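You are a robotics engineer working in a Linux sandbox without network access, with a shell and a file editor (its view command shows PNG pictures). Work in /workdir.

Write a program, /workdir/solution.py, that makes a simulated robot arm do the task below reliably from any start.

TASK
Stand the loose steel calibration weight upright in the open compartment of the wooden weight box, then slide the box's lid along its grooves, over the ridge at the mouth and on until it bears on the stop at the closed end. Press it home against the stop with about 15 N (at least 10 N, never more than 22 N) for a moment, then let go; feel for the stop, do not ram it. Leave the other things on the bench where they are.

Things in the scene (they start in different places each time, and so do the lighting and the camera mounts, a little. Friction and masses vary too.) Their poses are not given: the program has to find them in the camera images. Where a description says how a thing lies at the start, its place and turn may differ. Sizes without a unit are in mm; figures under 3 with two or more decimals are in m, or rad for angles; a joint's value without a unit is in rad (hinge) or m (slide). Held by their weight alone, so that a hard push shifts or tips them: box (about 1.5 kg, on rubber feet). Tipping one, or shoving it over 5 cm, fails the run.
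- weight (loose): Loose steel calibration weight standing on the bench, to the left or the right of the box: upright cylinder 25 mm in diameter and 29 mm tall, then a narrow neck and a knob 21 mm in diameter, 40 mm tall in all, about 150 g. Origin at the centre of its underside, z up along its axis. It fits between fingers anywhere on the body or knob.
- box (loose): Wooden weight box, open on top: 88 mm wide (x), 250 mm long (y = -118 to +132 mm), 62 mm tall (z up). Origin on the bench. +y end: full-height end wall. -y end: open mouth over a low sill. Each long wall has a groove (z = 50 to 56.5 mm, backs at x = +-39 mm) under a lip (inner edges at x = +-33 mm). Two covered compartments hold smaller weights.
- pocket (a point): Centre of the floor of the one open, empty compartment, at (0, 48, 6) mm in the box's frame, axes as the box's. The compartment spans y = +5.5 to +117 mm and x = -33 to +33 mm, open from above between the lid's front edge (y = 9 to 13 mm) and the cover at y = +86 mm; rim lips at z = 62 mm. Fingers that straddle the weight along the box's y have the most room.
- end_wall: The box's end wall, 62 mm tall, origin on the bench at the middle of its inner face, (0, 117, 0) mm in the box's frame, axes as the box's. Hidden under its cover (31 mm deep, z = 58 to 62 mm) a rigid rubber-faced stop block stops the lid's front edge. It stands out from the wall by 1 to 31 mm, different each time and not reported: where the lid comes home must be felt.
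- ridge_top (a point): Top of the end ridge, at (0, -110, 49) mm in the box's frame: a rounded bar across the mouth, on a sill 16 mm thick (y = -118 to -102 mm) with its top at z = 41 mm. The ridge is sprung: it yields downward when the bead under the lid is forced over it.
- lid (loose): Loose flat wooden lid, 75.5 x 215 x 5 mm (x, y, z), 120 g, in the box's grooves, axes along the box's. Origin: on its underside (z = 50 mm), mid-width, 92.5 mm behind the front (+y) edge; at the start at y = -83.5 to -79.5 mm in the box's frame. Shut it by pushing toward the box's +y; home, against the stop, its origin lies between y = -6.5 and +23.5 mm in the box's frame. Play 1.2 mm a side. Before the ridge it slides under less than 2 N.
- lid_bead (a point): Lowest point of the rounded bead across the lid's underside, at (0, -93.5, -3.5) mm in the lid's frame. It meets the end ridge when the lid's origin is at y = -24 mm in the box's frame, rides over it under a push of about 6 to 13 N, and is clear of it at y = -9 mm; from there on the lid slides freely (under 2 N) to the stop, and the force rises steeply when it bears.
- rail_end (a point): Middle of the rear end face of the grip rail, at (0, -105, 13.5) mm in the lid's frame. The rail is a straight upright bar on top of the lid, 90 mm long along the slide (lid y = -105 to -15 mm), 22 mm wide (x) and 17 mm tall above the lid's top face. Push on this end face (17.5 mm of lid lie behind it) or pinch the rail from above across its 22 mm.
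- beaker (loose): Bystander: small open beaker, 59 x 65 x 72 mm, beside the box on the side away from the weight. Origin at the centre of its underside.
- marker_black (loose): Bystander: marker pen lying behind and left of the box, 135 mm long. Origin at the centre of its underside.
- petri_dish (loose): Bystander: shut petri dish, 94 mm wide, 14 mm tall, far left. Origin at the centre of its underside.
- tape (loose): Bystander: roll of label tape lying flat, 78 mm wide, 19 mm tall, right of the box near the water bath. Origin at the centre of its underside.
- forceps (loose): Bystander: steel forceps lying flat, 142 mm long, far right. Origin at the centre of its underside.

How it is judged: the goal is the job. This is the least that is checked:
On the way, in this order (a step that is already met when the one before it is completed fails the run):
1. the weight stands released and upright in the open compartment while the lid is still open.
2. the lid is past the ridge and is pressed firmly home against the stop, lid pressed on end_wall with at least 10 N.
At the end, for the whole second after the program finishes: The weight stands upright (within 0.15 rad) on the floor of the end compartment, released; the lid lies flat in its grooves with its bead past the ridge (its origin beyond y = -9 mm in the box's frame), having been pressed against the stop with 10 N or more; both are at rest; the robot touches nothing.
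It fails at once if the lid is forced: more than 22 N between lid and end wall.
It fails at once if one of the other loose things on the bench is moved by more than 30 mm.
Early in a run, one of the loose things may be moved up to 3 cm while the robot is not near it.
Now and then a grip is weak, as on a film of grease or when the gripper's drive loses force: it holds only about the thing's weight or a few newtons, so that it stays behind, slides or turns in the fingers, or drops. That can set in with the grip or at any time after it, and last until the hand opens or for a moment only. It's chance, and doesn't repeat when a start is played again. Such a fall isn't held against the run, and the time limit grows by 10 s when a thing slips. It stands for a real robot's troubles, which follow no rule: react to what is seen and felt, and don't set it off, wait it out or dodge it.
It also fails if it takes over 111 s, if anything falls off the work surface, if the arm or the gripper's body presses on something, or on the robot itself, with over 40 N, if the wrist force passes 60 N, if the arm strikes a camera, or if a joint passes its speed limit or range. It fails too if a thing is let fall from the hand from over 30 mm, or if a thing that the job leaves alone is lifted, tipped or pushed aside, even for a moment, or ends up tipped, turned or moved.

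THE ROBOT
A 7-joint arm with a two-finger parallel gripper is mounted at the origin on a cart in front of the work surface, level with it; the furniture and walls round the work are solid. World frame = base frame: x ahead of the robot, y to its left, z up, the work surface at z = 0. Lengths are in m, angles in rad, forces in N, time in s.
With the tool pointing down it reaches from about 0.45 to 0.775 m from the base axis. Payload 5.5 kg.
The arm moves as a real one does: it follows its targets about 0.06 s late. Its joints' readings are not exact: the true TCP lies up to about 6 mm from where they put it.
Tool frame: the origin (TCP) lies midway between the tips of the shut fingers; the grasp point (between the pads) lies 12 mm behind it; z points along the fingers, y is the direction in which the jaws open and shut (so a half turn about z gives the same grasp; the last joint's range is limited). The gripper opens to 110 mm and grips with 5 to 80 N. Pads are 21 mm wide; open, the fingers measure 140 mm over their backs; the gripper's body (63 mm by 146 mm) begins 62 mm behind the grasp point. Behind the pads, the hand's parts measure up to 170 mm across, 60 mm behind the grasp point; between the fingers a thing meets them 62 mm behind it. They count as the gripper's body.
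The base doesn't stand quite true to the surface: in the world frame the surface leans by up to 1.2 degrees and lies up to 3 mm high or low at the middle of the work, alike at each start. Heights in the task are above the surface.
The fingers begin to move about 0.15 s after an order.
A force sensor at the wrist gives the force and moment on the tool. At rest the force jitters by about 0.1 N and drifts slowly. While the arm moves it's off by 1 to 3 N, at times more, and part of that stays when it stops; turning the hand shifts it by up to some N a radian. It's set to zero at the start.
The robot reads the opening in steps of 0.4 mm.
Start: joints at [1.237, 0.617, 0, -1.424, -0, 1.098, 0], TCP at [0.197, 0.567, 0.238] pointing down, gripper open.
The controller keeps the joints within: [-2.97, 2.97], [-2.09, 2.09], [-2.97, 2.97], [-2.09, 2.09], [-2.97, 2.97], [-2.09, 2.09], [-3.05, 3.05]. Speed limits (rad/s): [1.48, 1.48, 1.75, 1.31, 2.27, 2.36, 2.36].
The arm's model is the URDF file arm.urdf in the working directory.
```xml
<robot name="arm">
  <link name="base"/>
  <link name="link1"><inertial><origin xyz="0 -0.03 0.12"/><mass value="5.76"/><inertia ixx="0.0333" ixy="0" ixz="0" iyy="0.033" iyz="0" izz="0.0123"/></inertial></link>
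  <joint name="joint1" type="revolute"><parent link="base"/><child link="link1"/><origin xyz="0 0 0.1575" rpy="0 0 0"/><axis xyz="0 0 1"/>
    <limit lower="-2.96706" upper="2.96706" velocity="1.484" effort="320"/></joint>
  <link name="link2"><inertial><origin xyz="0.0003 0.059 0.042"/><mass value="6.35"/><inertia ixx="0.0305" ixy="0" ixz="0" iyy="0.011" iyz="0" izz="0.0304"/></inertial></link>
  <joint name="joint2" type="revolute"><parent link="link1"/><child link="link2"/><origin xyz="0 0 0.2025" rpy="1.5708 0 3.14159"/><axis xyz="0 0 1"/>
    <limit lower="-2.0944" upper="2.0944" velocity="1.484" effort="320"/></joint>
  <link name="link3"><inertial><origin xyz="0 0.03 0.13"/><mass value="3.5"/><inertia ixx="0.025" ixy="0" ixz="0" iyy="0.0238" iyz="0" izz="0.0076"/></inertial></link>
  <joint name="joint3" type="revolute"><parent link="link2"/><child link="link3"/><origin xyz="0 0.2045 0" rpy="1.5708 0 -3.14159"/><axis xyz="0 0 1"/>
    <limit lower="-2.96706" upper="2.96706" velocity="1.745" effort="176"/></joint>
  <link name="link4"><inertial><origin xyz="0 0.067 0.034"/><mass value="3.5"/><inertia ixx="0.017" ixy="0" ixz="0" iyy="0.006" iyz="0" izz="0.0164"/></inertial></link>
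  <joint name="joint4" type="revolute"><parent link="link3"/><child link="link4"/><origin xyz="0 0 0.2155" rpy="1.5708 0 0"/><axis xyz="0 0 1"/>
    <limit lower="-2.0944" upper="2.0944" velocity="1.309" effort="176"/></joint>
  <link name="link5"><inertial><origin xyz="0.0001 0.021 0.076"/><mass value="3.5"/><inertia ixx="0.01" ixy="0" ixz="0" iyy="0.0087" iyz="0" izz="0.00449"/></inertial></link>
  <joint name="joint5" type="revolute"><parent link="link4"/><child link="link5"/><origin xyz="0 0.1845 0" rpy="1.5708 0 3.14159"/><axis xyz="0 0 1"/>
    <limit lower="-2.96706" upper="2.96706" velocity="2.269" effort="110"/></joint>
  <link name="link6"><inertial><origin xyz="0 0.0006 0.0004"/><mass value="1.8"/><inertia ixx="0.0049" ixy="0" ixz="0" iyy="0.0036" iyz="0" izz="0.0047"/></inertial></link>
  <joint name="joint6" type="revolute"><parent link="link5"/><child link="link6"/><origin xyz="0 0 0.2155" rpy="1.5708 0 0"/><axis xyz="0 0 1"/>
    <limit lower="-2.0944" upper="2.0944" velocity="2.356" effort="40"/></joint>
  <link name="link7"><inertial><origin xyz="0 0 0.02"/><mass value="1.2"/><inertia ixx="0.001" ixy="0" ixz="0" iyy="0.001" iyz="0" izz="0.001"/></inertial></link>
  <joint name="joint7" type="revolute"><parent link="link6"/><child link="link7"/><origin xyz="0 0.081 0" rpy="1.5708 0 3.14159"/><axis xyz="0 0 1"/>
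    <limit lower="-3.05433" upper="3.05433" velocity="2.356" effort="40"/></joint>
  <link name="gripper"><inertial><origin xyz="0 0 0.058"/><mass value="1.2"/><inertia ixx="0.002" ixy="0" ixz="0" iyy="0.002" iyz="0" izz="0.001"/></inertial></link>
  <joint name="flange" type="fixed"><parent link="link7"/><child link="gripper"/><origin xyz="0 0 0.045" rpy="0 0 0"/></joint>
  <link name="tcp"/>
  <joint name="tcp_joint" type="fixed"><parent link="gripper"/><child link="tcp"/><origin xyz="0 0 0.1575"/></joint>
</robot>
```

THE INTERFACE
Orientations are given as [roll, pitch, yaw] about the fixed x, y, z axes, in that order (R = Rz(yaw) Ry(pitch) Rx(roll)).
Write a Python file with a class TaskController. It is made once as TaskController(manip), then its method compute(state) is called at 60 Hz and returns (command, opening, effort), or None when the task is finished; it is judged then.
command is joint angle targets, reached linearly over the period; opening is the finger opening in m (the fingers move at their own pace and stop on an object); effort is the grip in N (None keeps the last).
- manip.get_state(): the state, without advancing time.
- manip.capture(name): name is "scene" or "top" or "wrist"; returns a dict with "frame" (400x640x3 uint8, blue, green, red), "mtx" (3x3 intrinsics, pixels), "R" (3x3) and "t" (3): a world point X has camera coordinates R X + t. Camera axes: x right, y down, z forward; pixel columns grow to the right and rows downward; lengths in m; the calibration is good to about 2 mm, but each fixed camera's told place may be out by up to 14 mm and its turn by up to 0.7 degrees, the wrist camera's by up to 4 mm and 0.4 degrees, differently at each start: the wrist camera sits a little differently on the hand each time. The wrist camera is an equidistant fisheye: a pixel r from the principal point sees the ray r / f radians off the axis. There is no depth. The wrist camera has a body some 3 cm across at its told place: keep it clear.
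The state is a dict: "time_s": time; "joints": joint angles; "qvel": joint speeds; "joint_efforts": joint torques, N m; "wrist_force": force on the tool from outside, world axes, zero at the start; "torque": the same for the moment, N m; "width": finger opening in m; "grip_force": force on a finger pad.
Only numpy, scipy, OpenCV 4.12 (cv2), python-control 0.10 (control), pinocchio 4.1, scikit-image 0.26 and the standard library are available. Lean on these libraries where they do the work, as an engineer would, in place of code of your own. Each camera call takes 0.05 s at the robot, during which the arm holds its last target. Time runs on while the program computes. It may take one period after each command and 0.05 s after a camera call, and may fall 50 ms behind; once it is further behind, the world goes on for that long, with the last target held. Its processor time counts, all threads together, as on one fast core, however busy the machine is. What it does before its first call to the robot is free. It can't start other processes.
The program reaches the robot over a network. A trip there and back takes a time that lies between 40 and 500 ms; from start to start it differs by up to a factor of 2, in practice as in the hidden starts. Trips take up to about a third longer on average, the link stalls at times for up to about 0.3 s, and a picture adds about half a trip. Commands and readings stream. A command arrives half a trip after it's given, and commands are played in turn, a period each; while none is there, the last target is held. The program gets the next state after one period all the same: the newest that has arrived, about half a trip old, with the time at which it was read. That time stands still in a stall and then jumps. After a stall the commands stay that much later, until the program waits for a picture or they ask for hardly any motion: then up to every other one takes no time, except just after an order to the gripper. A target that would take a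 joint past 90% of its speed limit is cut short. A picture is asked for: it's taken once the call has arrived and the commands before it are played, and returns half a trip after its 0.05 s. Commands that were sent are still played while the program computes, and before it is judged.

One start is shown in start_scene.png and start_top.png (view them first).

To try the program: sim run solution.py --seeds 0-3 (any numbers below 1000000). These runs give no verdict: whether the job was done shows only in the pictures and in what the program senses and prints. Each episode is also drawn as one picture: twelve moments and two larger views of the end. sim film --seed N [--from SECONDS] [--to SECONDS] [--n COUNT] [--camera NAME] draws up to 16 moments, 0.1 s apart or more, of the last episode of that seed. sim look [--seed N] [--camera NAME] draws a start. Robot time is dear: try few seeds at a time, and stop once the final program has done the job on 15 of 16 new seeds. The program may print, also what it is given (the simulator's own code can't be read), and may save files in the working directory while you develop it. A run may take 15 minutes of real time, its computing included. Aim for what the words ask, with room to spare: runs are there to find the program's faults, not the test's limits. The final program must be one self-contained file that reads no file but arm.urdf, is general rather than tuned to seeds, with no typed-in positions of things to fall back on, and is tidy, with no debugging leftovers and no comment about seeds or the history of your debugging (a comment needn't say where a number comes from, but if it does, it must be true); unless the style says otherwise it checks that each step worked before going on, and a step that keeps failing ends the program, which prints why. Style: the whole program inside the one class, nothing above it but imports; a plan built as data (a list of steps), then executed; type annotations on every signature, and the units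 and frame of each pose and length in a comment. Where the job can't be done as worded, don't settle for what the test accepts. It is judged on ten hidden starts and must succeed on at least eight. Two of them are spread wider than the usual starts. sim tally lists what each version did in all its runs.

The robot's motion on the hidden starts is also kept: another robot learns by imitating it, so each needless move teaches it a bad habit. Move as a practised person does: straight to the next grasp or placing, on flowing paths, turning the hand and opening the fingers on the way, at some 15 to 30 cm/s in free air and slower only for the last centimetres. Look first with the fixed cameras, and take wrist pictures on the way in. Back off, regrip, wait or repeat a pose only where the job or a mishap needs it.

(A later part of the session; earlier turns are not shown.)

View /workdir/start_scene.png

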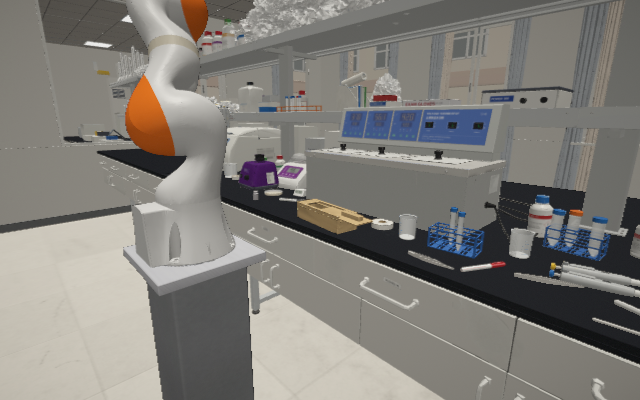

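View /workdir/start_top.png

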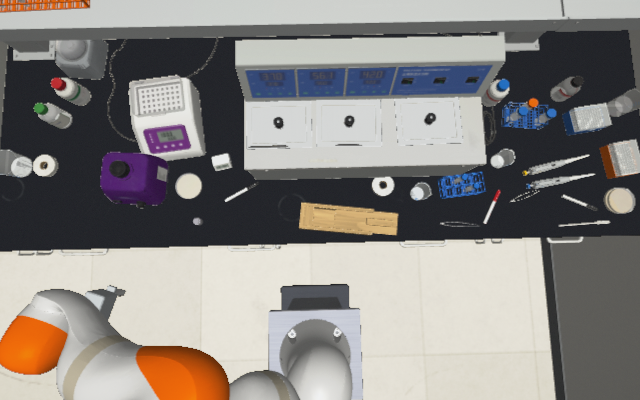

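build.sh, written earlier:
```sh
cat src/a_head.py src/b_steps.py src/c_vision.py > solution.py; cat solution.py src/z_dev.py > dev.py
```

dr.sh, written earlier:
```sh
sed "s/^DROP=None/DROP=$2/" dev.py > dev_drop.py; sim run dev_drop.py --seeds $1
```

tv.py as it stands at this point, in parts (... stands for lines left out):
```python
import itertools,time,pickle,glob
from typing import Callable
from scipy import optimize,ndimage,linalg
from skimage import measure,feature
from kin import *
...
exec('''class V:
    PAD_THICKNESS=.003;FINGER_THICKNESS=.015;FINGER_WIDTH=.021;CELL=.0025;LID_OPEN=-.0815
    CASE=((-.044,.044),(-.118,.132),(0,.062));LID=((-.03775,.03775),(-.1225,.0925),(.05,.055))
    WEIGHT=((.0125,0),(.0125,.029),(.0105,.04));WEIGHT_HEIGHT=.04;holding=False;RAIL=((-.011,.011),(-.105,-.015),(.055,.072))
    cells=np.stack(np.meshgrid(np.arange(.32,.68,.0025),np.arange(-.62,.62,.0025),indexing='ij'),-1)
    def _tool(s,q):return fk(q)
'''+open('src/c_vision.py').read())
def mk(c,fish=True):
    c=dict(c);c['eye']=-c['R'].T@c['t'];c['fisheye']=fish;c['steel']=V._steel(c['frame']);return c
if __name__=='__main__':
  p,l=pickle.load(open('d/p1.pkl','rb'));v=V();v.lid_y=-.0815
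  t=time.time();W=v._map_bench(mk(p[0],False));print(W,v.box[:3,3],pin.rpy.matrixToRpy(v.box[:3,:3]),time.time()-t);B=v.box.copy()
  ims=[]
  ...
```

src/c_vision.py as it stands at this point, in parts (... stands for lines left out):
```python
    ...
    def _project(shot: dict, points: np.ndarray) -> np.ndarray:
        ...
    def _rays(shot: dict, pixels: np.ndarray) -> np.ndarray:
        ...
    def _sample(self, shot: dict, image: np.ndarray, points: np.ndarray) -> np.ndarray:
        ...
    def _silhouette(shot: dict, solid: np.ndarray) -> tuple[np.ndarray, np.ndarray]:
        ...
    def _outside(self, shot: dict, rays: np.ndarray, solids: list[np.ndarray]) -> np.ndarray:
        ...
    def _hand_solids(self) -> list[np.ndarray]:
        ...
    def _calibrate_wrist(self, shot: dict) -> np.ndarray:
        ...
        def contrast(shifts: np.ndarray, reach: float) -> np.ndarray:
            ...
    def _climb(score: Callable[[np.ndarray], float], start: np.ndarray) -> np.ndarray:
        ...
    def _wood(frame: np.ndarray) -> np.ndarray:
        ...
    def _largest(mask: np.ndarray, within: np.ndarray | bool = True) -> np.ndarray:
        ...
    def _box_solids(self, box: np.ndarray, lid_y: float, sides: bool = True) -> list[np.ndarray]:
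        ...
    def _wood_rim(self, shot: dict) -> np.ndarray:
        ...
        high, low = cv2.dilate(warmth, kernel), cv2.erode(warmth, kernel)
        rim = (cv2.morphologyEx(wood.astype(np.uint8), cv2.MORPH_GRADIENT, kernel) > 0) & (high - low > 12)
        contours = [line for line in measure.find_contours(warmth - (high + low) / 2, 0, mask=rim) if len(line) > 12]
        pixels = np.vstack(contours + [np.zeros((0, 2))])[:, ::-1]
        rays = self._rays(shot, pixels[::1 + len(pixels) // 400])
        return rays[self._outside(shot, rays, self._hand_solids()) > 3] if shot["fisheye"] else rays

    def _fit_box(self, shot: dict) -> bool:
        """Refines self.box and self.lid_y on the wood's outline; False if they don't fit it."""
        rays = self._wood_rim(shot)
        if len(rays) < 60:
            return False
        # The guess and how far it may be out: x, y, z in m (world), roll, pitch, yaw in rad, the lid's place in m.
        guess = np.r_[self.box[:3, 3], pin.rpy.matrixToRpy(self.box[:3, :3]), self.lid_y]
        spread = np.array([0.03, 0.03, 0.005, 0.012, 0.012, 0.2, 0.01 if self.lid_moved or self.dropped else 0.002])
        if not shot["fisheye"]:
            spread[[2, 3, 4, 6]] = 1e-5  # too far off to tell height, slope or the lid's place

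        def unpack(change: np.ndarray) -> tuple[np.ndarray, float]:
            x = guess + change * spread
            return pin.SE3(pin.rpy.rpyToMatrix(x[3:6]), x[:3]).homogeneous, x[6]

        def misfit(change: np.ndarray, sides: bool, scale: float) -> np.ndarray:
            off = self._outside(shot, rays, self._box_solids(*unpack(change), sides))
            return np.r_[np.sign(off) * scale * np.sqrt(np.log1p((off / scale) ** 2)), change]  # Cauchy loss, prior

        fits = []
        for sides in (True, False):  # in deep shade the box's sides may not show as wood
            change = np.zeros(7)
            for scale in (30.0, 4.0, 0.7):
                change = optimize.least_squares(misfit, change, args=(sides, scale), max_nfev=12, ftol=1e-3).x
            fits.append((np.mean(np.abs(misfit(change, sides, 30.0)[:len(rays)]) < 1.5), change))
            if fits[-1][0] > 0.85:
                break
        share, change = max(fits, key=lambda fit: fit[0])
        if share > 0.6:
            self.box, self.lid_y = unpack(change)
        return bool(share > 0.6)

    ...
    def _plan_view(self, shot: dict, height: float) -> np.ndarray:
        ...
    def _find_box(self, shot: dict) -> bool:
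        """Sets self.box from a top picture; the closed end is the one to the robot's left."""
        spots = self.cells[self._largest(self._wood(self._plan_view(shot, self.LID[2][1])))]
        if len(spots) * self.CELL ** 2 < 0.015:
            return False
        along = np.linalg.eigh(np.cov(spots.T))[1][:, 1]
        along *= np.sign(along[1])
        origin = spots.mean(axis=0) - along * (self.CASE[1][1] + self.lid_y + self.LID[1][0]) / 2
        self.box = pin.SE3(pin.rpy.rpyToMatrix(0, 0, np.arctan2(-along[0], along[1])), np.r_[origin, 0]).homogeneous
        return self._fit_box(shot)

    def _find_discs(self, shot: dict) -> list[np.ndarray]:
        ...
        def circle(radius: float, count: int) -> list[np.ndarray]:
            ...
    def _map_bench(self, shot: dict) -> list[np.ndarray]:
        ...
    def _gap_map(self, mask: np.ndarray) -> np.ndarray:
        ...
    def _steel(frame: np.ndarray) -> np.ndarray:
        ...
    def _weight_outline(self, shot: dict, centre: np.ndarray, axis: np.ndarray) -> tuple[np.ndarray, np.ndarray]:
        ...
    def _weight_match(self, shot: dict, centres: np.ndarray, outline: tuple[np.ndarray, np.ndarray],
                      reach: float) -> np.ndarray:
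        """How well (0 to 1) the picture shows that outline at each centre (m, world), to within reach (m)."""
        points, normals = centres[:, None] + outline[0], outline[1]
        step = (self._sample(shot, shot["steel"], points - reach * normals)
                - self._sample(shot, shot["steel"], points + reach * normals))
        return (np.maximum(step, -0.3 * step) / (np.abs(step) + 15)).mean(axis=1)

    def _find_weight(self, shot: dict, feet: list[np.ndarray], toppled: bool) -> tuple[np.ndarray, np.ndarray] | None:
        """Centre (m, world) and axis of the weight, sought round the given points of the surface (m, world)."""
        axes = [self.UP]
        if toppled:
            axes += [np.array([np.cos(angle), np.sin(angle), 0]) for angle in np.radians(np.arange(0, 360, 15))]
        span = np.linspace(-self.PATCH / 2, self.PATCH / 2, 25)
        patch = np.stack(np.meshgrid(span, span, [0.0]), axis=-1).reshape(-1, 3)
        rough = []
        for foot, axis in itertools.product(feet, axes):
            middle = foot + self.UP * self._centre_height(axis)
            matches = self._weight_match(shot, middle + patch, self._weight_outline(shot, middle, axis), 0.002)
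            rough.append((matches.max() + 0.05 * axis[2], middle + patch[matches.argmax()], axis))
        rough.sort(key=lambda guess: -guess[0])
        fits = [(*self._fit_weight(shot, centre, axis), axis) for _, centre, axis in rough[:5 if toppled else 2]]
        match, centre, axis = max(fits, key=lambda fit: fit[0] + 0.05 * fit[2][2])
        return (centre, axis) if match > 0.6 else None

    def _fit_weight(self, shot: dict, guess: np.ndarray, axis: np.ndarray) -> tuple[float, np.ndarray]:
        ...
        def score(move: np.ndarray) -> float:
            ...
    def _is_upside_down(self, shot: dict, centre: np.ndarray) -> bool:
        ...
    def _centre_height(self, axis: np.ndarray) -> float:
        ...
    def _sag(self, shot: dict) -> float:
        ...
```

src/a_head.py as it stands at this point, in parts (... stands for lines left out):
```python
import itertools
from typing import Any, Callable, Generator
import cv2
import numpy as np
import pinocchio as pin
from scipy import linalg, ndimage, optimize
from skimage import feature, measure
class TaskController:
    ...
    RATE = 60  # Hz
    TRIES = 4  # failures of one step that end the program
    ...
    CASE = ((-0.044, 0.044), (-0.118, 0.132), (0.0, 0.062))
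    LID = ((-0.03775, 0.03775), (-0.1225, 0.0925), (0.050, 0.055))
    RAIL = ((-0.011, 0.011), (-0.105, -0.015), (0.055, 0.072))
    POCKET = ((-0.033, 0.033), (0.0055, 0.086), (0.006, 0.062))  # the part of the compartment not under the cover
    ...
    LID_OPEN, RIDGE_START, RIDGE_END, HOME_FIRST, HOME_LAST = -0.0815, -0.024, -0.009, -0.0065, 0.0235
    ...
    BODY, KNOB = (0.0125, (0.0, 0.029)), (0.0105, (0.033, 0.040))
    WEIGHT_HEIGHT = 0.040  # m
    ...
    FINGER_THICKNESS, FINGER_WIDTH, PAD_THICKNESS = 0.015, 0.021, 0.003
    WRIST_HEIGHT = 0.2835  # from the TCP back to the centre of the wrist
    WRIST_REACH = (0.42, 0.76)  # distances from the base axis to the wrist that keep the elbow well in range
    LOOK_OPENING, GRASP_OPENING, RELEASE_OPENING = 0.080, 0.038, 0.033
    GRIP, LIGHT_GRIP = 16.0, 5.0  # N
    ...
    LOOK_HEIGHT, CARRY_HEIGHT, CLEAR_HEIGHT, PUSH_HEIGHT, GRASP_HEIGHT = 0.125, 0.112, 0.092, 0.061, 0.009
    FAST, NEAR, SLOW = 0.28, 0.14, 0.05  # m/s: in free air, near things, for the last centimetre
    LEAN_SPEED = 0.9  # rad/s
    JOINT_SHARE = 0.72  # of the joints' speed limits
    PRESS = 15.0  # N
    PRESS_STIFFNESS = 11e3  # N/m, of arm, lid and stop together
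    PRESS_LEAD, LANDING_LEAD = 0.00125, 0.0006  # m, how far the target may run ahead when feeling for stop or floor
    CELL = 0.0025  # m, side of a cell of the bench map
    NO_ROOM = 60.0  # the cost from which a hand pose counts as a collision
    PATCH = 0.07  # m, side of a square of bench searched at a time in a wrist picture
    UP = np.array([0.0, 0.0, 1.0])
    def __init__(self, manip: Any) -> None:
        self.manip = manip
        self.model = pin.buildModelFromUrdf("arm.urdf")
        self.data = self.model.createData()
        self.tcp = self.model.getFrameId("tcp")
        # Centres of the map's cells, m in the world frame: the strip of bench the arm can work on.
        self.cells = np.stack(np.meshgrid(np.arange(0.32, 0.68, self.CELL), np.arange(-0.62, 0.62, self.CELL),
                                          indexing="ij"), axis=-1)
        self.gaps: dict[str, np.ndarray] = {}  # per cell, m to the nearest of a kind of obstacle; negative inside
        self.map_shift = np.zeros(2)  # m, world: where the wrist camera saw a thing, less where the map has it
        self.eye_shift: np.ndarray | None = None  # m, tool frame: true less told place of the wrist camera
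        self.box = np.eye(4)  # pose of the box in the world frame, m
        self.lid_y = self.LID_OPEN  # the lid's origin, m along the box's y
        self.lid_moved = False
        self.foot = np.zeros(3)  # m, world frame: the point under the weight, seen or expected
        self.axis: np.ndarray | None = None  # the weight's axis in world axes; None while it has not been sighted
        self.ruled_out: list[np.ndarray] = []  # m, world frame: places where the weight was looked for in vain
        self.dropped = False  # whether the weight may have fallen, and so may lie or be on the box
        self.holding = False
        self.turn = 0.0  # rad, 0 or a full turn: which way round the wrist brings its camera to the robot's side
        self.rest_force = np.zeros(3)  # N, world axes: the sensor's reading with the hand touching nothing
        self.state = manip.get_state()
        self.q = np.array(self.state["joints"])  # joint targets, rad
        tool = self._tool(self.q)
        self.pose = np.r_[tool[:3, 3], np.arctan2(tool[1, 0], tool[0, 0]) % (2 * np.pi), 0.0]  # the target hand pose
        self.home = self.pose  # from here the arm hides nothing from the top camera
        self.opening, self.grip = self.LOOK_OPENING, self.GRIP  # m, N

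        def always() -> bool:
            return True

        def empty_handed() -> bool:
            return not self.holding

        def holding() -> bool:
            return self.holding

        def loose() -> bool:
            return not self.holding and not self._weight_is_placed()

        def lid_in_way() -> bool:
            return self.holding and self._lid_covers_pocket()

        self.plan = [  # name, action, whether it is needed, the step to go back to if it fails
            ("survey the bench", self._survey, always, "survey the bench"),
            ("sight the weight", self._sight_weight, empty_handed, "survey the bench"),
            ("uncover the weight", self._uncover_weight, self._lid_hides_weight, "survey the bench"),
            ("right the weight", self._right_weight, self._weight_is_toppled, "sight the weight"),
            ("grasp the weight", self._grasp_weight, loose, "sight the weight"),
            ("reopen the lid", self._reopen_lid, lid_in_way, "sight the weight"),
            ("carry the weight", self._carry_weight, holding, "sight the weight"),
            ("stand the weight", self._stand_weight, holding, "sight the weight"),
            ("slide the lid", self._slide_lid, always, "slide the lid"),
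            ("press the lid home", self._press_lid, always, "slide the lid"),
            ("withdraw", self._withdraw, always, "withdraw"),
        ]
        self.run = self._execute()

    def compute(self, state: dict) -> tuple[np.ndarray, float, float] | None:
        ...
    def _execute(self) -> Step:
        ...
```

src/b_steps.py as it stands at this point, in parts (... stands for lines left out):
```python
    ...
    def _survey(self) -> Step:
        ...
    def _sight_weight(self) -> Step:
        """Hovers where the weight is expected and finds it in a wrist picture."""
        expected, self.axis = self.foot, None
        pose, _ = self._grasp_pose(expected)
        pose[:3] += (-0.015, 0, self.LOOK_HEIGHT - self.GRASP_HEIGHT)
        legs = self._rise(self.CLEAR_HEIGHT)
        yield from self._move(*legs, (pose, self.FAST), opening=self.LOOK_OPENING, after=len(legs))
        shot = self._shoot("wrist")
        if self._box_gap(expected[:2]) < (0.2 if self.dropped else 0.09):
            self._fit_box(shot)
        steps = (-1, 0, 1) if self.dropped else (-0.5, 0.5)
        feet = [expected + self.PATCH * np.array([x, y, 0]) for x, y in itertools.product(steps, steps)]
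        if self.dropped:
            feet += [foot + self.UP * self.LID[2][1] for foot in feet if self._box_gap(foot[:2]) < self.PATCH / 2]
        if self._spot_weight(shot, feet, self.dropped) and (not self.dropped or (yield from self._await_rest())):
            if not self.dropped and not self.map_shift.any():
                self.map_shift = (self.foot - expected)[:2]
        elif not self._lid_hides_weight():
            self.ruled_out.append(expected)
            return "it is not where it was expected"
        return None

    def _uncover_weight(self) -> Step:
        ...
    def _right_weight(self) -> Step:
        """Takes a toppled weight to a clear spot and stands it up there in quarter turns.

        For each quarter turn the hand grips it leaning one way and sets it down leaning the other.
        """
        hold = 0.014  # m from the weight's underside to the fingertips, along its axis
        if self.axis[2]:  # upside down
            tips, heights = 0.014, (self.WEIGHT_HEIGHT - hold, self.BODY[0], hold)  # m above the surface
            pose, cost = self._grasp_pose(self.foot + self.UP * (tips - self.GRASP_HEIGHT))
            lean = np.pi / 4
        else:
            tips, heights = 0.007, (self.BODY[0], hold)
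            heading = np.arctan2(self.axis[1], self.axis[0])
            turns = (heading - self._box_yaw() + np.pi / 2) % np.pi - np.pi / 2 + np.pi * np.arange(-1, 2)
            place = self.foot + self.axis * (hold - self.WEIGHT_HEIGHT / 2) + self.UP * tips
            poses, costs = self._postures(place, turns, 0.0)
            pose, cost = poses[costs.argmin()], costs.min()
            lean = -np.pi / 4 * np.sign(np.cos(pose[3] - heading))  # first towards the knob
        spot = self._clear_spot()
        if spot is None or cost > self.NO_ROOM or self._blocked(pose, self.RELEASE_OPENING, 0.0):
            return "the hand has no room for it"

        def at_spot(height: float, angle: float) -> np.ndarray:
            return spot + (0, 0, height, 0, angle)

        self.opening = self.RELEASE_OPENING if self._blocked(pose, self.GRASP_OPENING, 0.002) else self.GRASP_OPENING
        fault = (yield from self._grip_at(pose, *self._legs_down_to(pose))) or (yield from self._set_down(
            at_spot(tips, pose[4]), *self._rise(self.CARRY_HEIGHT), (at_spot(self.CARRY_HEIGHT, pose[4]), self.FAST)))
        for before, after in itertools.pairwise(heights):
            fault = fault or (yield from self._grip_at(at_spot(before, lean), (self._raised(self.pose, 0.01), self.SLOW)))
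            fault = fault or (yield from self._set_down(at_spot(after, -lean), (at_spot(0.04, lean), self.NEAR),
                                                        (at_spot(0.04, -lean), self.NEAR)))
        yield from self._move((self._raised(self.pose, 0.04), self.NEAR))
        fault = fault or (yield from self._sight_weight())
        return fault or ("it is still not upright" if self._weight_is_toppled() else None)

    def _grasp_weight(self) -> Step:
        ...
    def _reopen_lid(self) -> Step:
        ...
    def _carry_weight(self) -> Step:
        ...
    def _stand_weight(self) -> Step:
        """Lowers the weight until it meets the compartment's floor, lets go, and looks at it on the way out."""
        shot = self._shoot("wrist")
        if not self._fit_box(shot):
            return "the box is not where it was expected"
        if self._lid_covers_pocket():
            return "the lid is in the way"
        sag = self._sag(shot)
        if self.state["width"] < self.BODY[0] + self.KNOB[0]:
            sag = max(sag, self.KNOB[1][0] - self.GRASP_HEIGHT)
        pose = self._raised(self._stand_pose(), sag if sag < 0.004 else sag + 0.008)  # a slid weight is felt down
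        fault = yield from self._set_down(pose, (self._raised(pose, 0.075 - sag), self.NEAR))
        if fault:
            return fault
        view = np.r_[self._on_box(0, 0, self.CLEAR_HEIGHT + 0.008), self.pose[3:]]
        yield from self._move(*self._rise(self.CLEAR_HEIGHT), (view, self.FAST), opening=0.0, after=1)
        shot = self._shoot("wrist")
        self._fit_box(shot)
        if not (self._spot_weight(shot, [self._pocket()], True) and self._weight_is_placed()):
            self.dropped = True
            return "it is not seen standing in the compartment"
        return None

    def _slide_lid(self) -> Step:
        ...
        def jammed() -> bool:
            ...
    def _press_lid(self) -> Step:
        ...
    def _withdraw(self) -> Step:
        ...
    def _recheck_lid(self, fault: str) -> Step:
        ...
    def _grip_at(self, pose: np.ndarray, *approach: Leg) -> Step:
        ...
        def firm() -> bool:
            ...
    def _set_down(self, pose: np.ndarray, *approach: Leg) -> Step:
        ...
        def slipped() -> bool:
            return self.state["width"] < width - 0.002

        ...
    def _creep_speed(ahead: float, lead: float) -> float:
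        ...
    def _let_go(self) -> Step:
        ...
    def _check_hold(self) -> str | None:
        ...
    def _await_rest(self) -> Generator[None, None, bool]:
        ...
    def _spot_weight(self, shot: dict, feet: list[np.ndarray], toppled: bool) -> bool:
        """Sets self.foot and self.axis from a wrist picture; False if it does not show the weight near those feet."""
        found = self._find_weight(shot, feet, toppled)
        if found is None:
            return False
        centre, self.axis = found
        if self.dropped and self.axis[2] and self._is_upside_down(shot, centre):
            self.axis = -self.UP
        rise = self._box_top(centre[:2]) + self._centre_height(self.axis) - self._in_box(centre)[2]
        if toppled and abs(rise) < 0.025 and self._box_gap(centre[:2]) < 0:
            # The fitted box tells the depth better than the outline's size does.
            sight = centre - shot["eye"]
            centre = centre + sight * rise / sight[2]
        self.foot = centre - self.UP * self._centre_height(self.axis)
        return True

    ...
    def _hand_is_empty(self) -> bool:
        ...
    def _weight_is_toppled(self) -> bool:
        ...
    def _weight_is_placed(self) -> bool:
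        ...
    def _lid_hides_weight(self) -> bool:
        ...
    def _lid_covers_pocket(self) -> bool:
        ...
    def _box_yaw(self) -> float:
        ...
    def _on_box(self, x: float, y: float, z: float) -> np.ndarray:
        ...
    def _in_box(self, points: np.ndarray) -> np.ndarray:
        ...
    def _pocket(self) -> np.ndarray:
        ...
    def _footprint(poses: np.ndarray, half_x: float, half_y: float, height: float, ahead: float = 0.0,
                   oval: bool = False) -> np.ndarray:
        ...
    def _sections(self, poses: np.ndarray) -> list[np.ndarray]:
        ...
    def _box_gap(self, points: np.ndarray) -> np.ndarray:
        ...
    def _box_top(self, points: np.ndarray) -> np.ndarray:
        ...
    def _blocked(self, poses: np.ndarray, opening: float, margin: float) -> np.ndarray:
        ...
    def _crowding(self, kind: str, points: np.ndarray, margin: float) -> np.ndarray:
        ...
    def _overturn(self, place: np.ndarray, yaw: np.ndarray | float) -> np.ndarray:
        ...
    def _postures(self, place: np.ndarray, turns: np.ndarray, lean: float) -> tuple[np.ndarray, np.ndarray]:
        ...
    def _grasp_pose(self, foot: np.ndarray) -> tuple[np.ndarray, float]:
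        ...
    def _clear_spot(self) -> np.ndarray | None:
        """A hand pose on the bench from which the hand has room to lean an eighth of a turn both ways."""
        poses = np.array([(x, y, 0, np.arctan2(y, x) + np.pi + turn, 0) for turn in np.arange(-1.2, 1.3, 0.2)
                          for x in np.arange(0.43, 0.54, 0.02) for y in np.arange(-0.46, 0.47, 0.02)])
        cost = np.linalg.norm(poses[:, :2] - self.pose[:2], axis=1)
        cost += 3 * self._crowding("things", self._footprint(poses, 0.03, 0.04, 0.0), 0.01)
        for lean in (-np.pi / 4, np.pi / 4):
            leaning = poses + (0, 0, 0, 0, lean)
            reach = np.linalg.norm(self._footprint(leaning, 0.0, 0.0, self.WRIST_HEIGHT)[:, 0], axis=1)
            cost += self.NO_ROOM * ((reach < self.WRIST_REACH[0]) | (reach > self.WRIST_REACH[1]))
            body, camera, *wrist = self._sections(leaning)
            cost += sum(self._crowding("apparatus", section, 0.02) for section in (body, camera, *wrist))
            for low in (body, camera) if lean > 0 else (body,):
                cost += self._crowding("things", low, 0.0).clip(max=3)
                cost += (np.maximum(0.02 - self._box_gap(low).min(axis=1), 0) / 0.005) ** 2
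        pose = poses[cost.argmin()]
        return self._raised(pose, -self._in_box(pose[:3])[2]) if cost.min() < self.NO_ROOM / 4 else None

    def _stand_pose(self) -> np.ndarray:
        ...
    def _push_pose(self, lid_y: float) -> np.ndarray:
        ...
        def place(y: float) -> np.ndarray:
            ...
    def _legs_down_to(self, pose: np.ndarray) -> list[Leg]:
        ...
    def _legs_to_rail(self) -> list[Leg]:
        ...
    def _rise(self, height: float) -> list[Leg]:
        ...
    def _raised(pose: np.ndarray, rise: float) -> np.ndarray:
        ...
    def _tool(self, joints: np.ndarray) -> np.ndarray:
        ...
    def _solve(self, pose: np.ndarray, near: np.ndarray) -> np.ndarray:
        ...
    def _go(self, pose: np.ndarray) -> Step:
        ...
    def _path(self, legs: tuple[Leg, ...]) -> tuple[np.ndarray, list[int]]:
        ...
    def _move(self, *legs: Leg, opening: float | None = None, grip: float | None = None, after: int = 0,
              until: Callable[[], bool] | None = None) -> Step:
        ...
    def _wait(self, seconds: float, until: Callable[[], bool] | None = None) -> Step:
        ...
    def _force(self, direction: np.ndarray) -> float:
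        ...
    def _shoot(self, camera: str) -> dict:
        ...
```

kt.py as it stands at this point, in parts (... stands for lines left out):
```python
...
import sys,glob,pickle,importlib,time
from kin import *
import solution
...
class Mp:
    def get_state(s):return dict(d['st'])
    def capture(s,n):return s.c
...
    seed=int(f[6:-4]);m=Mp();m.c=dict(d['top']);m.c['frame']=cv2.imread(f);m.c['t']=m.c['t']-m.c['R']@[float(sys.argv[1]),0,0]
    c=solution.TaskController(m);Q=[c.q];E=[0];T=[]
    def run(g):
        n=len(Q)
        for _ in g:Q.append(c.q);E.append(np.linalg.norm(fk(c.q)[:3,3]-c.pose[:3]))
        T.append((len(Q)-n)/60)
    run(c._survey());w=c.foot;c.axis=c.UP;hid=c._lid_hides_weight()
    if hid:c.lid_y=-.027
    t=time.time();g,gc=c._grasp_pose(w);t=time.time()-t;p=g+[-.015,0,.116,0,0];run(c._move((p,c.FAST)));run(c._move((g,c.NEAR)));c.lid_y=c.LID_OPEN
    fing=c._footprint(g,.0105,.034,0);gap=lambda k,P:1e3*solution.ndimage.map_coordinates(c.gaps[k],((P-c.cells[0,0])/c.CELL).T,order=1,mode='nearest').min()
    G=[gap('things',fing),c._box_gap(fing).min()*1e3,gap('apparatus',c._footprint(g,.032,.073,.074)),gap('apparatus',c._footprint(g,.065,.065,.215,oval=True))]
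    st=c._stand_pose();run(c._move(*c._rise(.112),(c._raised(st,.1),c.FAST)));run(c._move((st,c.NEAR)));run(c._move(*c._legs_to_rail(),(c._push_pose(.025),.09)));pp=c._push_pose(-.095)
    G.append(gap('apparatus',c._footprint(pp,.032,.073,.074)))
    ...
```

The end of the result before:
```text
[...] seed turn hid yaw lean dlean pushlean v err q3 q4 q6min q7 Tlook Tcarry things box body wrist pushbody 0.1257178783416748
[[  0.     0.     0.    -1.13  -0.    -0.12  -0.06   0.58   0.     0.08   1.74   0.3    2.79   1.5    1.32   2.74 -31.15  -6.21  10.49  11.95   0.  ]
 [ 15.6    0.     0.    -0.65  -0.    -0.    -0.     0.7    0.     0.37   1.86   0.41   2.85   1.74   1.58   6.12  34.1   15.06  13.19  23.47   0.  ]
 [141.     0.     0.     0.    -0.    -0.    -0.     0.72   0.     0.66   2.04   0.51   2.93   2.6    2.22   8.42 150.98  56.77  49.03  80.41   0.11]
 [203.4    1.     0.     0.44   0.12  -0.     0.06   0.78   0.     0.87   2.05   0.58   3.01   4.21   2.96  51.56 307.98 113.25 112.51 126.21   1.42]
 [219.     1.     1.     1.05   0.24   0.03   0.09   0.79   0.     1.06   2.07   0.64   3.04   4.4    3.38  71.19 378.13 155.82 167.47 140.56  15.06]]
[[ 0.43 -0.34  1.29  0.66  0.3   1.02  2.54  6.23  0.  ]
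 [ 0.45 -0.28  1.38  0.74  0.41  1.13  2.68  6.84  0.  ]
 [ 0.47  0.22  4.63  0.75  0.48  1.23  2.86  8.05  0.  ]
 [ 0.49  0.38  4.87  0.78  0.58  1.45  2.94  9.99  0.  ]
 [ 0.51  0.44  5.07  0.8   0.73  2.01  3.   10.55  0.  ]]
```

```bash
cd /workdir; sh dr.sh 24 "('flip',0,0)"; sh dr.sh 18 "('carry',70,20)";  sh dr.sh 11 "('carry',72,20)"; sh dr.sh 12 "('carry',60,4)"
```

```text
seed 24: ran (34.75 s, 1.32 s of it while the program computed)
  peaks (forces smoothed over 0.04 s; joint_speed as a share of its limit): {'wrist_N': 14.21, 'joint_speed': 0.73}
  printed:
     box True [430.8 -58.4  -0. ] [ 0.    -0.     0.008] -81.5
    d/r017.pkl
     cal [ 2.7 -2.3 -2.1]
     wt True [(0.8, 'U'), (0.8, 'U')] [420.  257.7  -9.6] [ -8.1 316.2  -9.6] 0.02
      down max 10.1 end -0.3 t>10 0.03 at [ 22.2 358.3   6. ] lag [-0.05 -0.09 -0.11]
    Could not right the weight: the fingers did not close firmly on its body.
      upside False
     wt True [(0.81, 'U'), (0.48, 'U'), (0.5, -150), (0.51, 0), (0.5, -15)] [448.8 300.   -8.2] [ 21.  358.2  -8.2] 0.69
      upside False
     wt True [(0.81, 'U'), (0.53, 0), (0.49, 15), (0.5, 180), (0.52, -15)] [449.  299.8  -8.8] [ 21.2 358.   -8.8] 0.09
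     box True [436.1 -77.1  -0.5] [-0.01   0.009  0.004] -82.2
     sag -1.5 yaw,lean [ 6.29 -0.  ]
      down max 9.9 end 1.4 t>10 0.0 at [-0.1 48.1 12. ] lag [ 0.01 -0.03 -0.01]
     box True [436.4 -76.6  -1.4] [-0.016  0.008  0.003] -81.5
      upside False
     wt True [(0.82, 'U'), (0.53, -150), (0.52, 75), (0.5, 60), (0.51, 15)] [436.8 -28.5   3.8] [ 0.5 48.   6. ] 0.09
      ridge 11.3  press max 14.4 end 14.2 t>10 0.75 at [  -0.1 -117.3   61.1] lag [ 0.14  0.97 -0.05]
    survey 0.2, sight 2.3, right 11.8, sight 3.2, grasp 1.9, carry 2.1, stand 3.7, slide 3.2, press 3.8, withdraw 1.0
seed 24 drawn, picture: /workdir/pics/film_20_24.png
1 run
seed 18: ran (58.15 s, 2.77 s of it while the program computed)
  peaks (forces smoothed over 0.04 s; joint_speed as a share of its limit): {'wrist_N': 16.22, 'joint_speed': 0.74}
  printed:
     box True [484.5 115.4  -0. ] [-0.    -0.    -0.255] -81.5
    d/r018.pkl
     cal [-2.7  1.1  2. ]
     wt True [(0.84, 'U'), (0.84, 'U')] [493.3 389.1 -10.4] [-60.7 267.  -10.4] 0.02
     box True [476.8 102.7  -3.4] [-0.019  0.002 -0.258] -80.5
     sag 11.0 yaw,lean [ 6.03 -0.  ]
      down max 1.5 end -0.1 t>10 0.0 at [-0.  48.5 27. ] lag [-0.04  0.07 -0.48]
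    Could not stand the weight: nothing is felt under it.
    Could not carry the weight: it slipped from the fingers.
     box True [476.7 102.8  -3.2] [-0.019  0.006 -0.258] -80.4
     wt True [(0.83, 75), (0.63, -105), (0.51, 'U'), (0.59, 90), (0.54, 'U')] [508.2 268.7 -14.1] [-11.7 168.6  -7.8] 1.09
     wt True [(0.82, 75), (0.75, -105), (0.68, 90), (0.64, -120), (0.64, 60)] [508.7 269.1 -15.2] [-11.4 169.2  -8.8] 0.08
      down max 16.6 end 8.0 t>10 0.22 at [-66.5 228.   -2.5] lag [-0.38 -0.24 -0.36]
      down max 11.3 end 0.3 t>10 0.47 at [-67.  227.7  12.8] lag [-0.03 -0.2  -0.27]
     box True [476.6 103.4  -1.7] [-0.018  0.006 -0.257] -80.4
      upside False
     wt True [(0.83, 'U'), (0.53, 'U'), (0.54, 165), (0.5, -165), (0.56, -15)] [471.1 341.1  -9.4] [-65.6 228.6  -3.9] 0.75
      upside False
     wt True [(0.83, 'U'), (0.55, -15), (0.53, 165), (0.51, -30), (0.51, 0)] [471.4 341.  -10.1] [-65.2 228.6  -4.6] 0.09
     box True [476.8 102.8  -3.6] [-0.021  0.004 -0.258] -80.1
     sag -0.5 yaw,lean [ 6.03 -0.  ]
      down max 13.7 end 1.2 t>10 0.32 at [ 0.  49.  12.4] lag [-0.05  0.04 -0.08]
     box True [476.8 103.   -3.9] [-0.019  0.006 -0.258] -80.4
      upside False
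     wt True [(0.83, 'U'), (0.55, 15), (0.55, 0), (0.6, -165), (0.48, 30)] [488.9 151.3   1.1] [-0.7 49.6  6. ] 0.08
      ridge 12.6  press max 14.9 end 14.2 t>10 0.75 at [   0.  -109.6   61. ] lag [-0.03  0.82 -0.01]
    survey 0.2, sight 2.0, grasp 2.2, carry 1.8, stand 11.2, carry 0.0, sight 2.7, right 18.4, grasp 1.9, carry 1.6, stand 4.0, slide 3.2, press 6.2, withdraw 1.0
seed 18 drawn, picture: /workdir/pics/film_21_18.png
1 run
seed 11: stopped at 18.63 s: the arm or the gripper's body pressed on something with over 40 N (gripper body/arm wrist3 on beaker_c4) (18.63 s, 1.81 s of it while the program computed)
  peaks (forces smoothed over 0.04 s; joint_speed as a share of its limit): {'wrist_N': 43.21, 'joint_speed': 0.78}
  printed:
     box True [476.9 -15.9  -0. ] [ 0.    -0.    -0.285] -81.5
    d/r019.pkl
     cal [-3.4  1.8 -1.8]
     box True [488.7 -16.5   0.7] [-0.006  0.001 -0.287] -79.2
     wt True [(0.84, 'U'), (0.84, 'U')] [ 435.  -268.6    1.1] [  19.9 -256.9   -1.3] 0.01
    Could not carry the weight: it slipped from the fingers.
     box True [488.3 -19.1  -1.3] [-0.01   0.001 -0.286] -79.6
     wt True [(0.75, -90), (0.75, -90), (0.74, 90), (0.67, 75), (0.7, -105)] [481.3 -54.3  54.1] [  3.1 -36.2  55. ] 1.14
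     wt True [(0.75, -90), (0.74, 90), (0.68, -105), (0.66, 75), (0.57, -75)] [481.2 -54.3  54.1] [  3.1 -36.3  55. ] 0.08
      down max 11.2 end 0.1 t>10 0.18 at [-104.4  218.6    4. ] lag [ 0.01 -0.07 -0.09]
seed 11 drawn, picture: /workdir/pics/film_22_11.png
1 run
seed 12: ran (41.28 s, 5.76 s of it while the program computed)
  peaks (forces smoothed over 0.04 s; joint_speed as a share of its limit): {'wrist_N': 7.69, 'joint_speed': 0.72}
  printed:
     box True [465.5 129.3  -0. ] [-0.    -0.    -0.202] -81.5
    d/r020.pkl
     cal [1.2 0.4 1.7]
     wt True [(0.82, 'U'), (0.82, 'U')] [ 393.5 -445.6    2.5] [  45.1 -577.6    2.5] 0.02
    Could not carry the weight: it slipped from the fingers.
     wt True [(0.63, -90), (0.48, 'U'), (0.57, 90), (0.49, 'U'), (0.46, -165)] [ 355.7 -416.     2.5] [   2.1 -556.3    2.5] 0.61
     wt True [(0.62, -90), (0.57, 90), (0.49, 'U'), (0.43, -75), (0.4, 75)] [ 355.8 -417.     1.1] [   2.4 -557.2    1.1] 0.08
    Could not right the weight: the fingers did not close firmly on its body.
     wt False [(0.57, 'U'), (0.55, -90), (0.51, 'U'), (0.56, 90), (0.54, 90)] [ 355.8 -417.     1.1] [   2.4 -557.2    1.1] 0.61
    Could not sight the weight: it is not where it was expected.
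     box True [465.5 129.3  -0. ] [ 0.    -0.    -0.202] -81.5
     box True [461.5 115.4  -3.5] [-0.021  0.005 -0.197] -82.2
     wt True [(0.46, -30), (0.47, -15), (0.47, 0), (0.62, 30), (0.5, 15)] [439.  272.3  96.4] [-53.3 147.3 102.6] 1.07
     wt True [(0.62, 30), (0.61, 90), (0.52, -90), (0.54, -150), (0.54, 'U')] [438.4 271.4  98.3] [-53.8 146.3 104.5] 0.08
    Could not right the weight: the fingers did not close firmly on its body.
     box True [462.6 115.6  -2.4] [-0.019  0.005 -0.198] -82.8
      upside True
     wt True [(0.72, 'U'), (0.64, 60), (0.66, -120), (0.65, -135), (0.61, -150)] [429.  286.9  84.7] [-67.1 159.7  89.8] 0.92
      upside True
     wt True [(0.71, 'U'), (0.54, -15), (0.51, -30), (0.59, 90), (0.51, 105)] [430.2 287.4  82.1] [-66.  160.5  87.2] 0.1
    Could not right the weight: the fingers did not close firmly on its body.
     box True [462.6 115.8  -2.3] [-0.019  0.004 -0.198] -82.8
      upside True
     wt True [(0.68, 'U'), (0.51, 'U'), (0.57, 90), (0.53, -15), (0.49, 'U')] [430.9 290.2  75.2] [-65.7 163.2  80.4] 0.85
      upside True
     wt True [(0.64, 'U'), (0.51, 90), (0.52, -15), (0.52, 0), (0.49, 75)] [431.8 290.1  75.1] [-64.8 163.4  80.3] 0.09
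    Could not right the weight: the fingers did not close firmly on its body.
    Giving up: that step has failed 4 times.
    survey 0.2, sight 4.7, grasp 1.8, carry 1.4, sight 1.9, right 4.1, sight 1.8, survey 5.2, sight 4.0, right 3.3, sight 2.3, right 3.5, sight 2.3, right 3.2
seed 12 drawn, picture: /workdir/pics/film_23_12.png
1 run
```

```bash
cd /workdir; python - <<'E'
def rep(start,end,new):
    global s
    a=s.index(start);b=s.index(end,a) if end else len(s);s=s[:a]+new+s[b:]
def sub(a,b):
    global s
    assert a in s,a
    s=s.replace(a,b)
s=open('src/c_vision.py').read()
sub("def _fit_box(self, shot: dict) -> bool:","def _fit_box(self, shot: dict, keep_level: bool = False) -> bool:")
sub('''on the wood's outline; False if they don't fit it."""''','''on the wood's outline; False if they don't fit it.

        With keep_level the box's height and slope are taken as known.
        """''')
sub('''        if not shot["fisheye"]:
            spread[[2, 3, 4, 6]] = 1e-5  # too far off to tell height, slope or the lid's place
''','''        if keep_level:
            spread[2:5] = 1e-5
        if not shot["fisheye"]:
            spread[6] = 1e-5  # the fixed cameras are too far off to tell the lid's place
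''')
sub('''        self.box = pin.SE3(pin.rpy.rpyToMatrix(0, 0, np.arctan2(-along[0], along[1])), np.r_[origin, 0]).homogeneous
        return self._fit_box(shot)''','''        rotation = pin.rpy.rpyToMatrix(*pin.rpy.matrixToRpy(self.box[:3, :3])[:2], np.arctan2(-along[0], along[1]))
        self.box = pin.SE3(rotation, np.r_[origin, self.box[2, 3]]).homogeneous
        return self._fit_box(shot, keep_level=True)''')
sub('''toppled: bool) -> tuple[np.ndarray, np.ndarray] | None:
        """Centre (m, world) and axis of the weight, sought round the given points of the surface (m, world)."""''','''toppled: bool) -> tuple[float, np.ndarray, np.ndarray]:
        """Match (0 to 1), centre (m, world) and axis of what is most like the weight round points (m, world) below."""''')
sub('''        match, centre, axis = max(fits, key=lambda fit: fit[0] + 0.05 * fit[2][2])
        return (centre, axis) if match > 0.6 else None
''','''        return max(fits, key=lambda fit: fit[0] + 0.05 * fit[2][2])
''')
open('src/c_vision.py','w').write(s)

s=open('src/a_head.py').read()
sub("        self.ruled_out:","        self.side = 0.0  # sign of the box's y on the side where the weight was first sighted; 0 until then\n        self.ruled_out:")
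open('src/a_head.py','w').write(s)

s=open('src/b_steps.py').read()
sub("            self._fit_box(shot)\n        steps","            self._fit_box(shot, keep_level=self.dropped)\n        steps")
sub('''            if not self.dropped and not self.map_shift.any():
                self.map_shift = (self.foot - expected)[:2]
''','''            if not self.side:  # the first sighting also tells the map's error and the bench's slope
                _, y, z = self._in_box(self.foot)
                self.side, self.map_shift = np.sign(y), (self.foot - expected)[:2]
                if self._box_gap(self.foot[:2]) > 0.07:
                    self.box[:3, :3] = self.box[:3, :3] @ pin.rpy.rpyToMatrix(z / y, 0, 0)
''')
rep("        found = self._find_weight","        self.foot = centre - self.UP",'''        match, centre, axis = self._find_weight(shot, feet, toppled)
        if match < (0.68 if toppled and self._box_gap(centre[:2]) > 0 else 0.6):
            return False
        if toppled:  # by now the heights of bench and box tell the depth better than the outline's size does
            rise = self._box_top(centre[:2]) + self._centre_height(axis) - self._in_box(centre)[2]
            if abs(rise) > 0.025:
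                return False
            sight = centre - shot["eye"]
            centre = centre + sight * rise / sight[2]
        self.axis = -axis if self.dropped and axis[2] and self._is_upside_down(shot, centre) else axis
''')
sub('''        shot = self._shoot("wrist")
        if not self._fit_box(shot):
''','''        shot = self._shoot("wrist")
        if self._hand_is_empty():
            return self._check_hold()
        if not self._fit_box(shot):
''')
sub('''            return self.state["width"] < width - 0.002''','''            return self.state["width"] < width - 0.002 or self._hand_is_empty()''')
sub('''            at_spot(tips, pose[4]), *self._rise(self.CARRY_HEIGHT), (at_spot(self.CARRY_HEIGHT, pose[4]), self.FAST)))
''','''            at_spot(tips + 0.005, pose[4]), *self._rise(self.CARRY_HEIGHT),
            (at_spot(self.CARRY_HEIGHT, pose[4]), self.FAST)))
        spot[2] = self.pose[2] - tips + 0.0005  # the bench as felt
''')
sub('''        cost = np.linalg.norm(poses[:, :2] - self.pose[:2], axis=1)
''','''        poses = poses[self._in_box(poses[:, :3])[:, 1] * self.side > 0]  # the tall beaker stands on the other side
        cost = np.linalg.norm(poses[:, :2] - self.pose[:2], axis=1)
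''')
sub("[:, 1] * self.side > 0]","[:, 1] * self.side >= 0]")
open('src/b_steps.py','w').write(s)
s=open('kt.py').read()
sub("c.axis=c.UP;","c.axis=c.UP;c.side=np.sign(c._in_box(w)[1]);")
open('kt.py','w').write(s)
E
sh build.sh; python kt.py 0.022 | grep -v '^\[' | tail -30; sh dr.sh 24 "('flip',0,0)"; sh dr.sh 11 "('carry',72,20)"; sh dr.sh 34 "('carry',60,5)"
```

```text
30 nospot
163 nospot
190 nospot
seed turn hid yaw lean dlean pushlean v err q3 q4 q6min q7 Tlook Tcarry things box body wrist pushbody 0.06368231773376465
 [ 15.6    0.     0.    -0.65  -0.    -0.    -0.     0.7    0.     0.37   1.86   0.41   2.85   1.74   1.58   6.12  34.1   15.06  13.19  23.47   0.  ]
 [141.     0.     0.     0.    -0.    -0.    -0.     0.72   0.     0.66   2.04   0.51   2.93   2.6    2.22   8.42 150.98  56.77  49.03  80.41   0.11]
 [203.4    1.     0.     0.44   0.12  -0.     0.06   0.78   0.     0.87   2.05   0.58   3.01   4.21   2.96  51.56 307.98 113.25 112.51 126.21   1.42]
 [219.     1.     1.     1.05   0.24   0.03   0.09   0.79   0.     1.06   2.07   0.64   3.04   4.4    3.38  71.19 378.13 155.82 167.47 140.56  15.06]]
 [ 0.43 -0.34  1.31  0.74  0.42  1.12  2.67  6.84  0.  ]
 [ 0.47  0.16  3.79  0.75  0.49  1.21  2.86  7.69  0.  ]
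 [ 0.49  0.35  4.85  0.76  0.58  1.45  2.94  9.53  0.  ]
 [ 0.53  0.46  5.12  0.79  0.73  2.    3.    9.92  0.  ]]
seed 24: ran (70.19 s, 3.81 s of it while the program computed)
  peaks (forces smoothed over 0.04 s; joint_speed as a share of its limit): {'wrist_N': 14.1, 'joint_speed': 0.74}
  printed:
     box True [430.8 -58.4  -0. ] [ 0.    -0.     0.008] -81.5
    d/r021.pkl
     cal [ 2.7 -2.4 -2.5]
     wt True [(0.8, 'U'), (0.8, 'U')] [419.6 258.   -8.4] [ -8.6 316.4  -8.4] 0.02
      down max 8.0 end -0.3 t>10 0.0 at [ 22.2 358.   14. ] lag [-0.05 -0.07 -0.11]
      down max 9.4 end -0.6 t>10 0.0 at [ 22.3 358.1  11.5] lag [-0.08 -0.12 -0.18]
      down max 9.5 end -0.1 t>10 0.0 at [ 22.2 358.   12.9] lag [-0.01  0.01 -0.01]
      upside True
     wt True [(0.8, 'U'), (0.49, 'U'), (0.5, -150), (0.47, 0), (0.49, 180)] [453.8 297.7  -9.4] [ 26. 356.   0.] 0.7
      upside True
     wt True [(0.8, 'U'), (0.48, -15), (0.49, 180), (0.49, 0), (0.45, 15)] [454.  297.6  -9.4] [ 26.2 355.9   0. ] 0.09
    Could not right the weight: it is still not upright.
      upside True
     wt True [(0.81, 'U'), (0.5, 'U'), (0.5, -150), (0.48, 180), (0.47, 0)] [453.7 297.6  -9.4] [ 25.9 355.9   0. ] 0.64
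      upside True
     wt True [(0.81, 'U'), (0.49, 180), (0.47, -15), (0.5, 0), (0.44, -30)] [453.9 297.6  -9.4] [ 26.  355.8   0. ] 0.09
      down max 0.7 end 0.1 t>10 0.0 at [ 25.9 354.6  44.1] lag [ 0.09 -0.93 36.62]
    Could not right the weight: it slipped from the fingers.
      upside True
     wt True [(0.81, 'U'), (0.5, 'U'), (0.51, -150), (0.46, 0), (0.5, 180)] [453.7 296.8  -9.4] [ 25.8 355.1   0. ] 0.62
      upside True
     wt True [(0.81, 'U'), (0.46, 0), (0.5, 180), (0.48, -15), (0.46, 15)] [453.6 296.9  -9.4] [ 25.8 355.2   0. ] 0.09
      down max 9.0 end -0.2 t>10 0.0 at [ 22.2 358.1  13.5] lag [-0.03 -0.11 -0.09]
      down max 8.9 end -0.1 t>10 0.0 at [ 22.3 358.1   9.8] lag [-0.11 -0.08 -0.17]
      down max 10.3 end -0.3 t>10 0.02 at [ 22.2 358.1  12.6] lag [-0.02 -0.14 -0.18]
      upside False
     wt True [(0.81, 'U'), (0.5, 'U'), (0.53, 0), (0.5, -150), (0.51, -15)] [451.5 297.5  -9.4] [ 23.6 355.8   0. ] 0.64
      upside False
     wt True [(0.81, 'U'), (0.51, -15), (0.53, 0), (0.47, 15), (0.51, 180)] [451.6 297.4  -9.4] [ 23.8 355.7   0. ] 0.08
     box True [436.2 -77.1  -1.3] [-0.029  0.009  0.001] -79.1
     sag -1.5 yaw,lean [ 6.29 -0.  ]
      down max 11.7 end 1.5 t>10 0.38 at [ 0.  49.5 12.1] lag [-0.08  0.02 -0.07]
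     box True [436.3 -76.1  -1. ] [-0.033  0.007  0.001] -79.0
      upside False
     wt True [(0.82, 'U'), (0.57, -150), (0.52, 60), (0.49, -120), (0.53, 75)] [435.8 -27.    3.4] [-0.5 49.   6. ] 0.09
      ridge 11.1  press max 14.1 end 14.1 t>10 0.77 at [  -0.  -118.8   61.1] lag [ 0.02  0.93 -0.06]
    survey 0.2, sight 2.3, right 21.9, sight 1.8, right 3.1, sight 1.7, right 22.6, grasp 1.9, carry 2.1, stand 3.6, slide 3.1, press 3.5, withdraw 1.0
seed 24 drawn, picture: /workdir/pics/film_24_24.png
1 run
seed 11: ran (26.83 s, 7.6 s of it while the program computed)
  peaks (forces smoothed over 0.04 s; joint_speed as a share of its limit): {'wrist_N': 5.11, 'joint_speed': 0.74}
  printed:
     box True [476.9 -15.9  -0. ] [ 0.    -0.    -0.285] -81.5
    d/r022.pkl
     cal [-3.4  1.8 -1.7]
     box True [488.7 -16.5   0.7] [-0.006  0.    -0.287] -79.1
     wt True [(0.84, 'U'), (0.84, 'U')] [ 435.1 -268.7    1.1] [  19.9 -257.    -1.1] 0.02
    Could not carry the weight: it slipped from the fingers.
     box True [487.4 -20.2   0.7] [-0.006  0.    -0.286] -76.8
     wt False [(0.75, -90), (0.59, 75), (0.66, -105), (0.68, 90), (0.75, -90)] [491.9 -16.7   0.6] [3.3 4.7 0. ] 1.14
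    Could not sight the weight: it is not where it was expected.
     box True [476.2 -17.8   0.7] [-0.006  0.    -0.286] -76.8
     box True [487.6 -19.4   0.7] [-0.006  0.    -0.284] -76.0
     wt True [(0.62, -75), (0.49, 60), (0.6, -90), (0.63, 90), (0.56, 'U')] [480.7 -48.2  55.8] [  1.4 -30.   55. ] 1.05
     wt True [(0.64, 90), (0.62, 75), (0.59, -75), (0.57, -90), (0.53, 105)] [481.  -48.3  55.8] [  1.7 -29.9  55. ] 0.08
    Could not right the weight: the hand has no room for it.
     box True [487.9 -18.6   0.7] [-0.006  0.    -0.286] -77.3
     wt True [(0.64, 90), (0.51, 'U'), (0.64, 75), (0.52, 'U'), (0.52, 105)] [482.1 -49.   55.8] [  3.  -31.1  55. ] 1.12
     wt True [(0.64, 90), (0.64, 75), (0.58, -90), (0.58, -75), (0.5, 105)] [481.4 -48.4  55.8] [  2.1 -30.8  55. ] 0.1
    Could not right the weight: the hand has no room for it.
     box True [488.  -18.6   0.7] [-0.006  0.    -0.286] -77.3
     wt True [(0.64, 90), (0.51, 'U'), (0.64, 75), (0.51, 'U'), (0.58, -90)] [481.6 -48.5  55.8] [  2.3 -30.9  55. ] 1.07
     wt True [(0.64, 90), (0.64, 75), (0.58, -75), (0.58, -90), (0.52, 105)] [481.6 -48.5  55.8] [  2.3 -30.8  55. ] 0.08
    Could not right the weight: the hand has no room for it.
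     box True [487.9 -18.7   0.7] [-0.006  0.    -0.286] -77.3
     wt True [(0.65, 90), (0.64, 75), (0.51, 'U'), (0.51, 'U'), (0.58, -75)] [481.8 -48.6  55.8] [  2.6 -30.8  55. ] 1.2
     wt True [(0.64, 90), (0.64, 75), (0.58, -90), (0.59, -75), (0.51, 105)] [481.5 -48.4  55.8] [  2.2 -30.7  55. ] 0.1
    Could not right the weight: the hand has no room for it.
    Giving up: that step has failed 4 times.
    survey 0.2, sight 4.1, grasp 1.9, carry 1.9, sight 0.8, survey 4.4, sight 4.7, right 0.0, sight 2.5, right 0.0, sight 2.4, right 0.0, sight 2.5, right 0.0
seed 11 drawn, picture: /workdir/pics/film_25_11.png
1 run
seed 34: ran (47.42 s, 2.3 s of it while the program computed)
  peaks (forces smoothed over 0.04 s; joint_speed as a share of its limit): {'wrist_N': 14.57, 'joint_speed': 0.74}
  printed:
     box True [469.6 157.   -0. ] [-0.    -0.     0.088] -81.5
    d/r023.pkl
     cal [-2.6 -0.9 -0.3]
     wt True [(0.82, 'U'), (0.51, 'U')] [ 398.5 -379.6    1.7] [-118.1 -528.3    1.7] 0.02
    Could not carry the weight: it slipped from the fingers.
     box True [467.6 164.7  -0. ] [-0.003 -0.     0.095] -81.5
     wt True [(0.8, 90), (0.71, 105), (0.68, -90), (0.62, 90), (0.5, 'U')] [ 408.8 -167.3    1. ] [ -90. -325.   -0.] 0.62
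     wt True [(0.79, 90), (0.7, 105), (0.67, -90), (0.58, -105), (0.57, 75)] [ 409.  -167.3    1. ] [ -89.8 -325.    -0. ] 0.09
      down max 8.0 end -0.1 t>10 0.0 at [ -26.4 -303.6    6. ] lag [-0.07  0.04 -0.08]
      down max 7.0 end -0.0 t>10 0.0 at [ -26.4 -303.6   11. ] lag [-0.09  0.04 -0.12]
     box True [468.5 164.6  -0. ] [-0.003 -0.     0.098] -78.4
      upside False
     wt True [(0.81, 'U'), (0.59, 'U'), (0.64, -15), (0.64, 165), (0.72, -30)] [ 468.7 -138.2    0.9] [ -29.2 -301.4    0. ] 0.73
      upside False
     wt True [(0.81, 'U'), (0.54, 0), (0.56, 180), (0.49, 15), (0.49, -15)] [ 468.7 -138.2    0.9] [ -29.2 -301.4    0. ] 0.09
     box True [471.3 163.4  -3.8] [-0.016  0.008  0.087] -79.7
     sag 0.0 yaw,lean [ 0.1 -0. ]
      down max 12.4 end 1.4 t>10 0.43 at [ 0.  49.3 13.6] lag [-0.07 -0.   -0.09]
     box True [471.1 163.9  -4.8] [-0.021  0.009  0.087] -79.8
      upside False
     wt True [(0.78, 'U'), (0.52, 30), (0.51, 15), (0.51, 45), (0.51, -150)] [467.8 213.7   0.2] [ 1.  49.8  5.9] 0.09
      ridge 11.6  press max 14.5 end 14.4 t>10 0.8 at [   0.2 -111.1   61.1] lag [-0.18  1.   -0.06]
    survey 0.2, sight 4.6, grasp 1.9, carry 1.5, sight 2.0, right 17.6, grasp 1.9, carry 2.2, stand 3.7, slide 3.2, press 6.2, withdraw 1.0
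seed 34 drawn, picture: /workdir/pics/film_26_34.png
1 run
```

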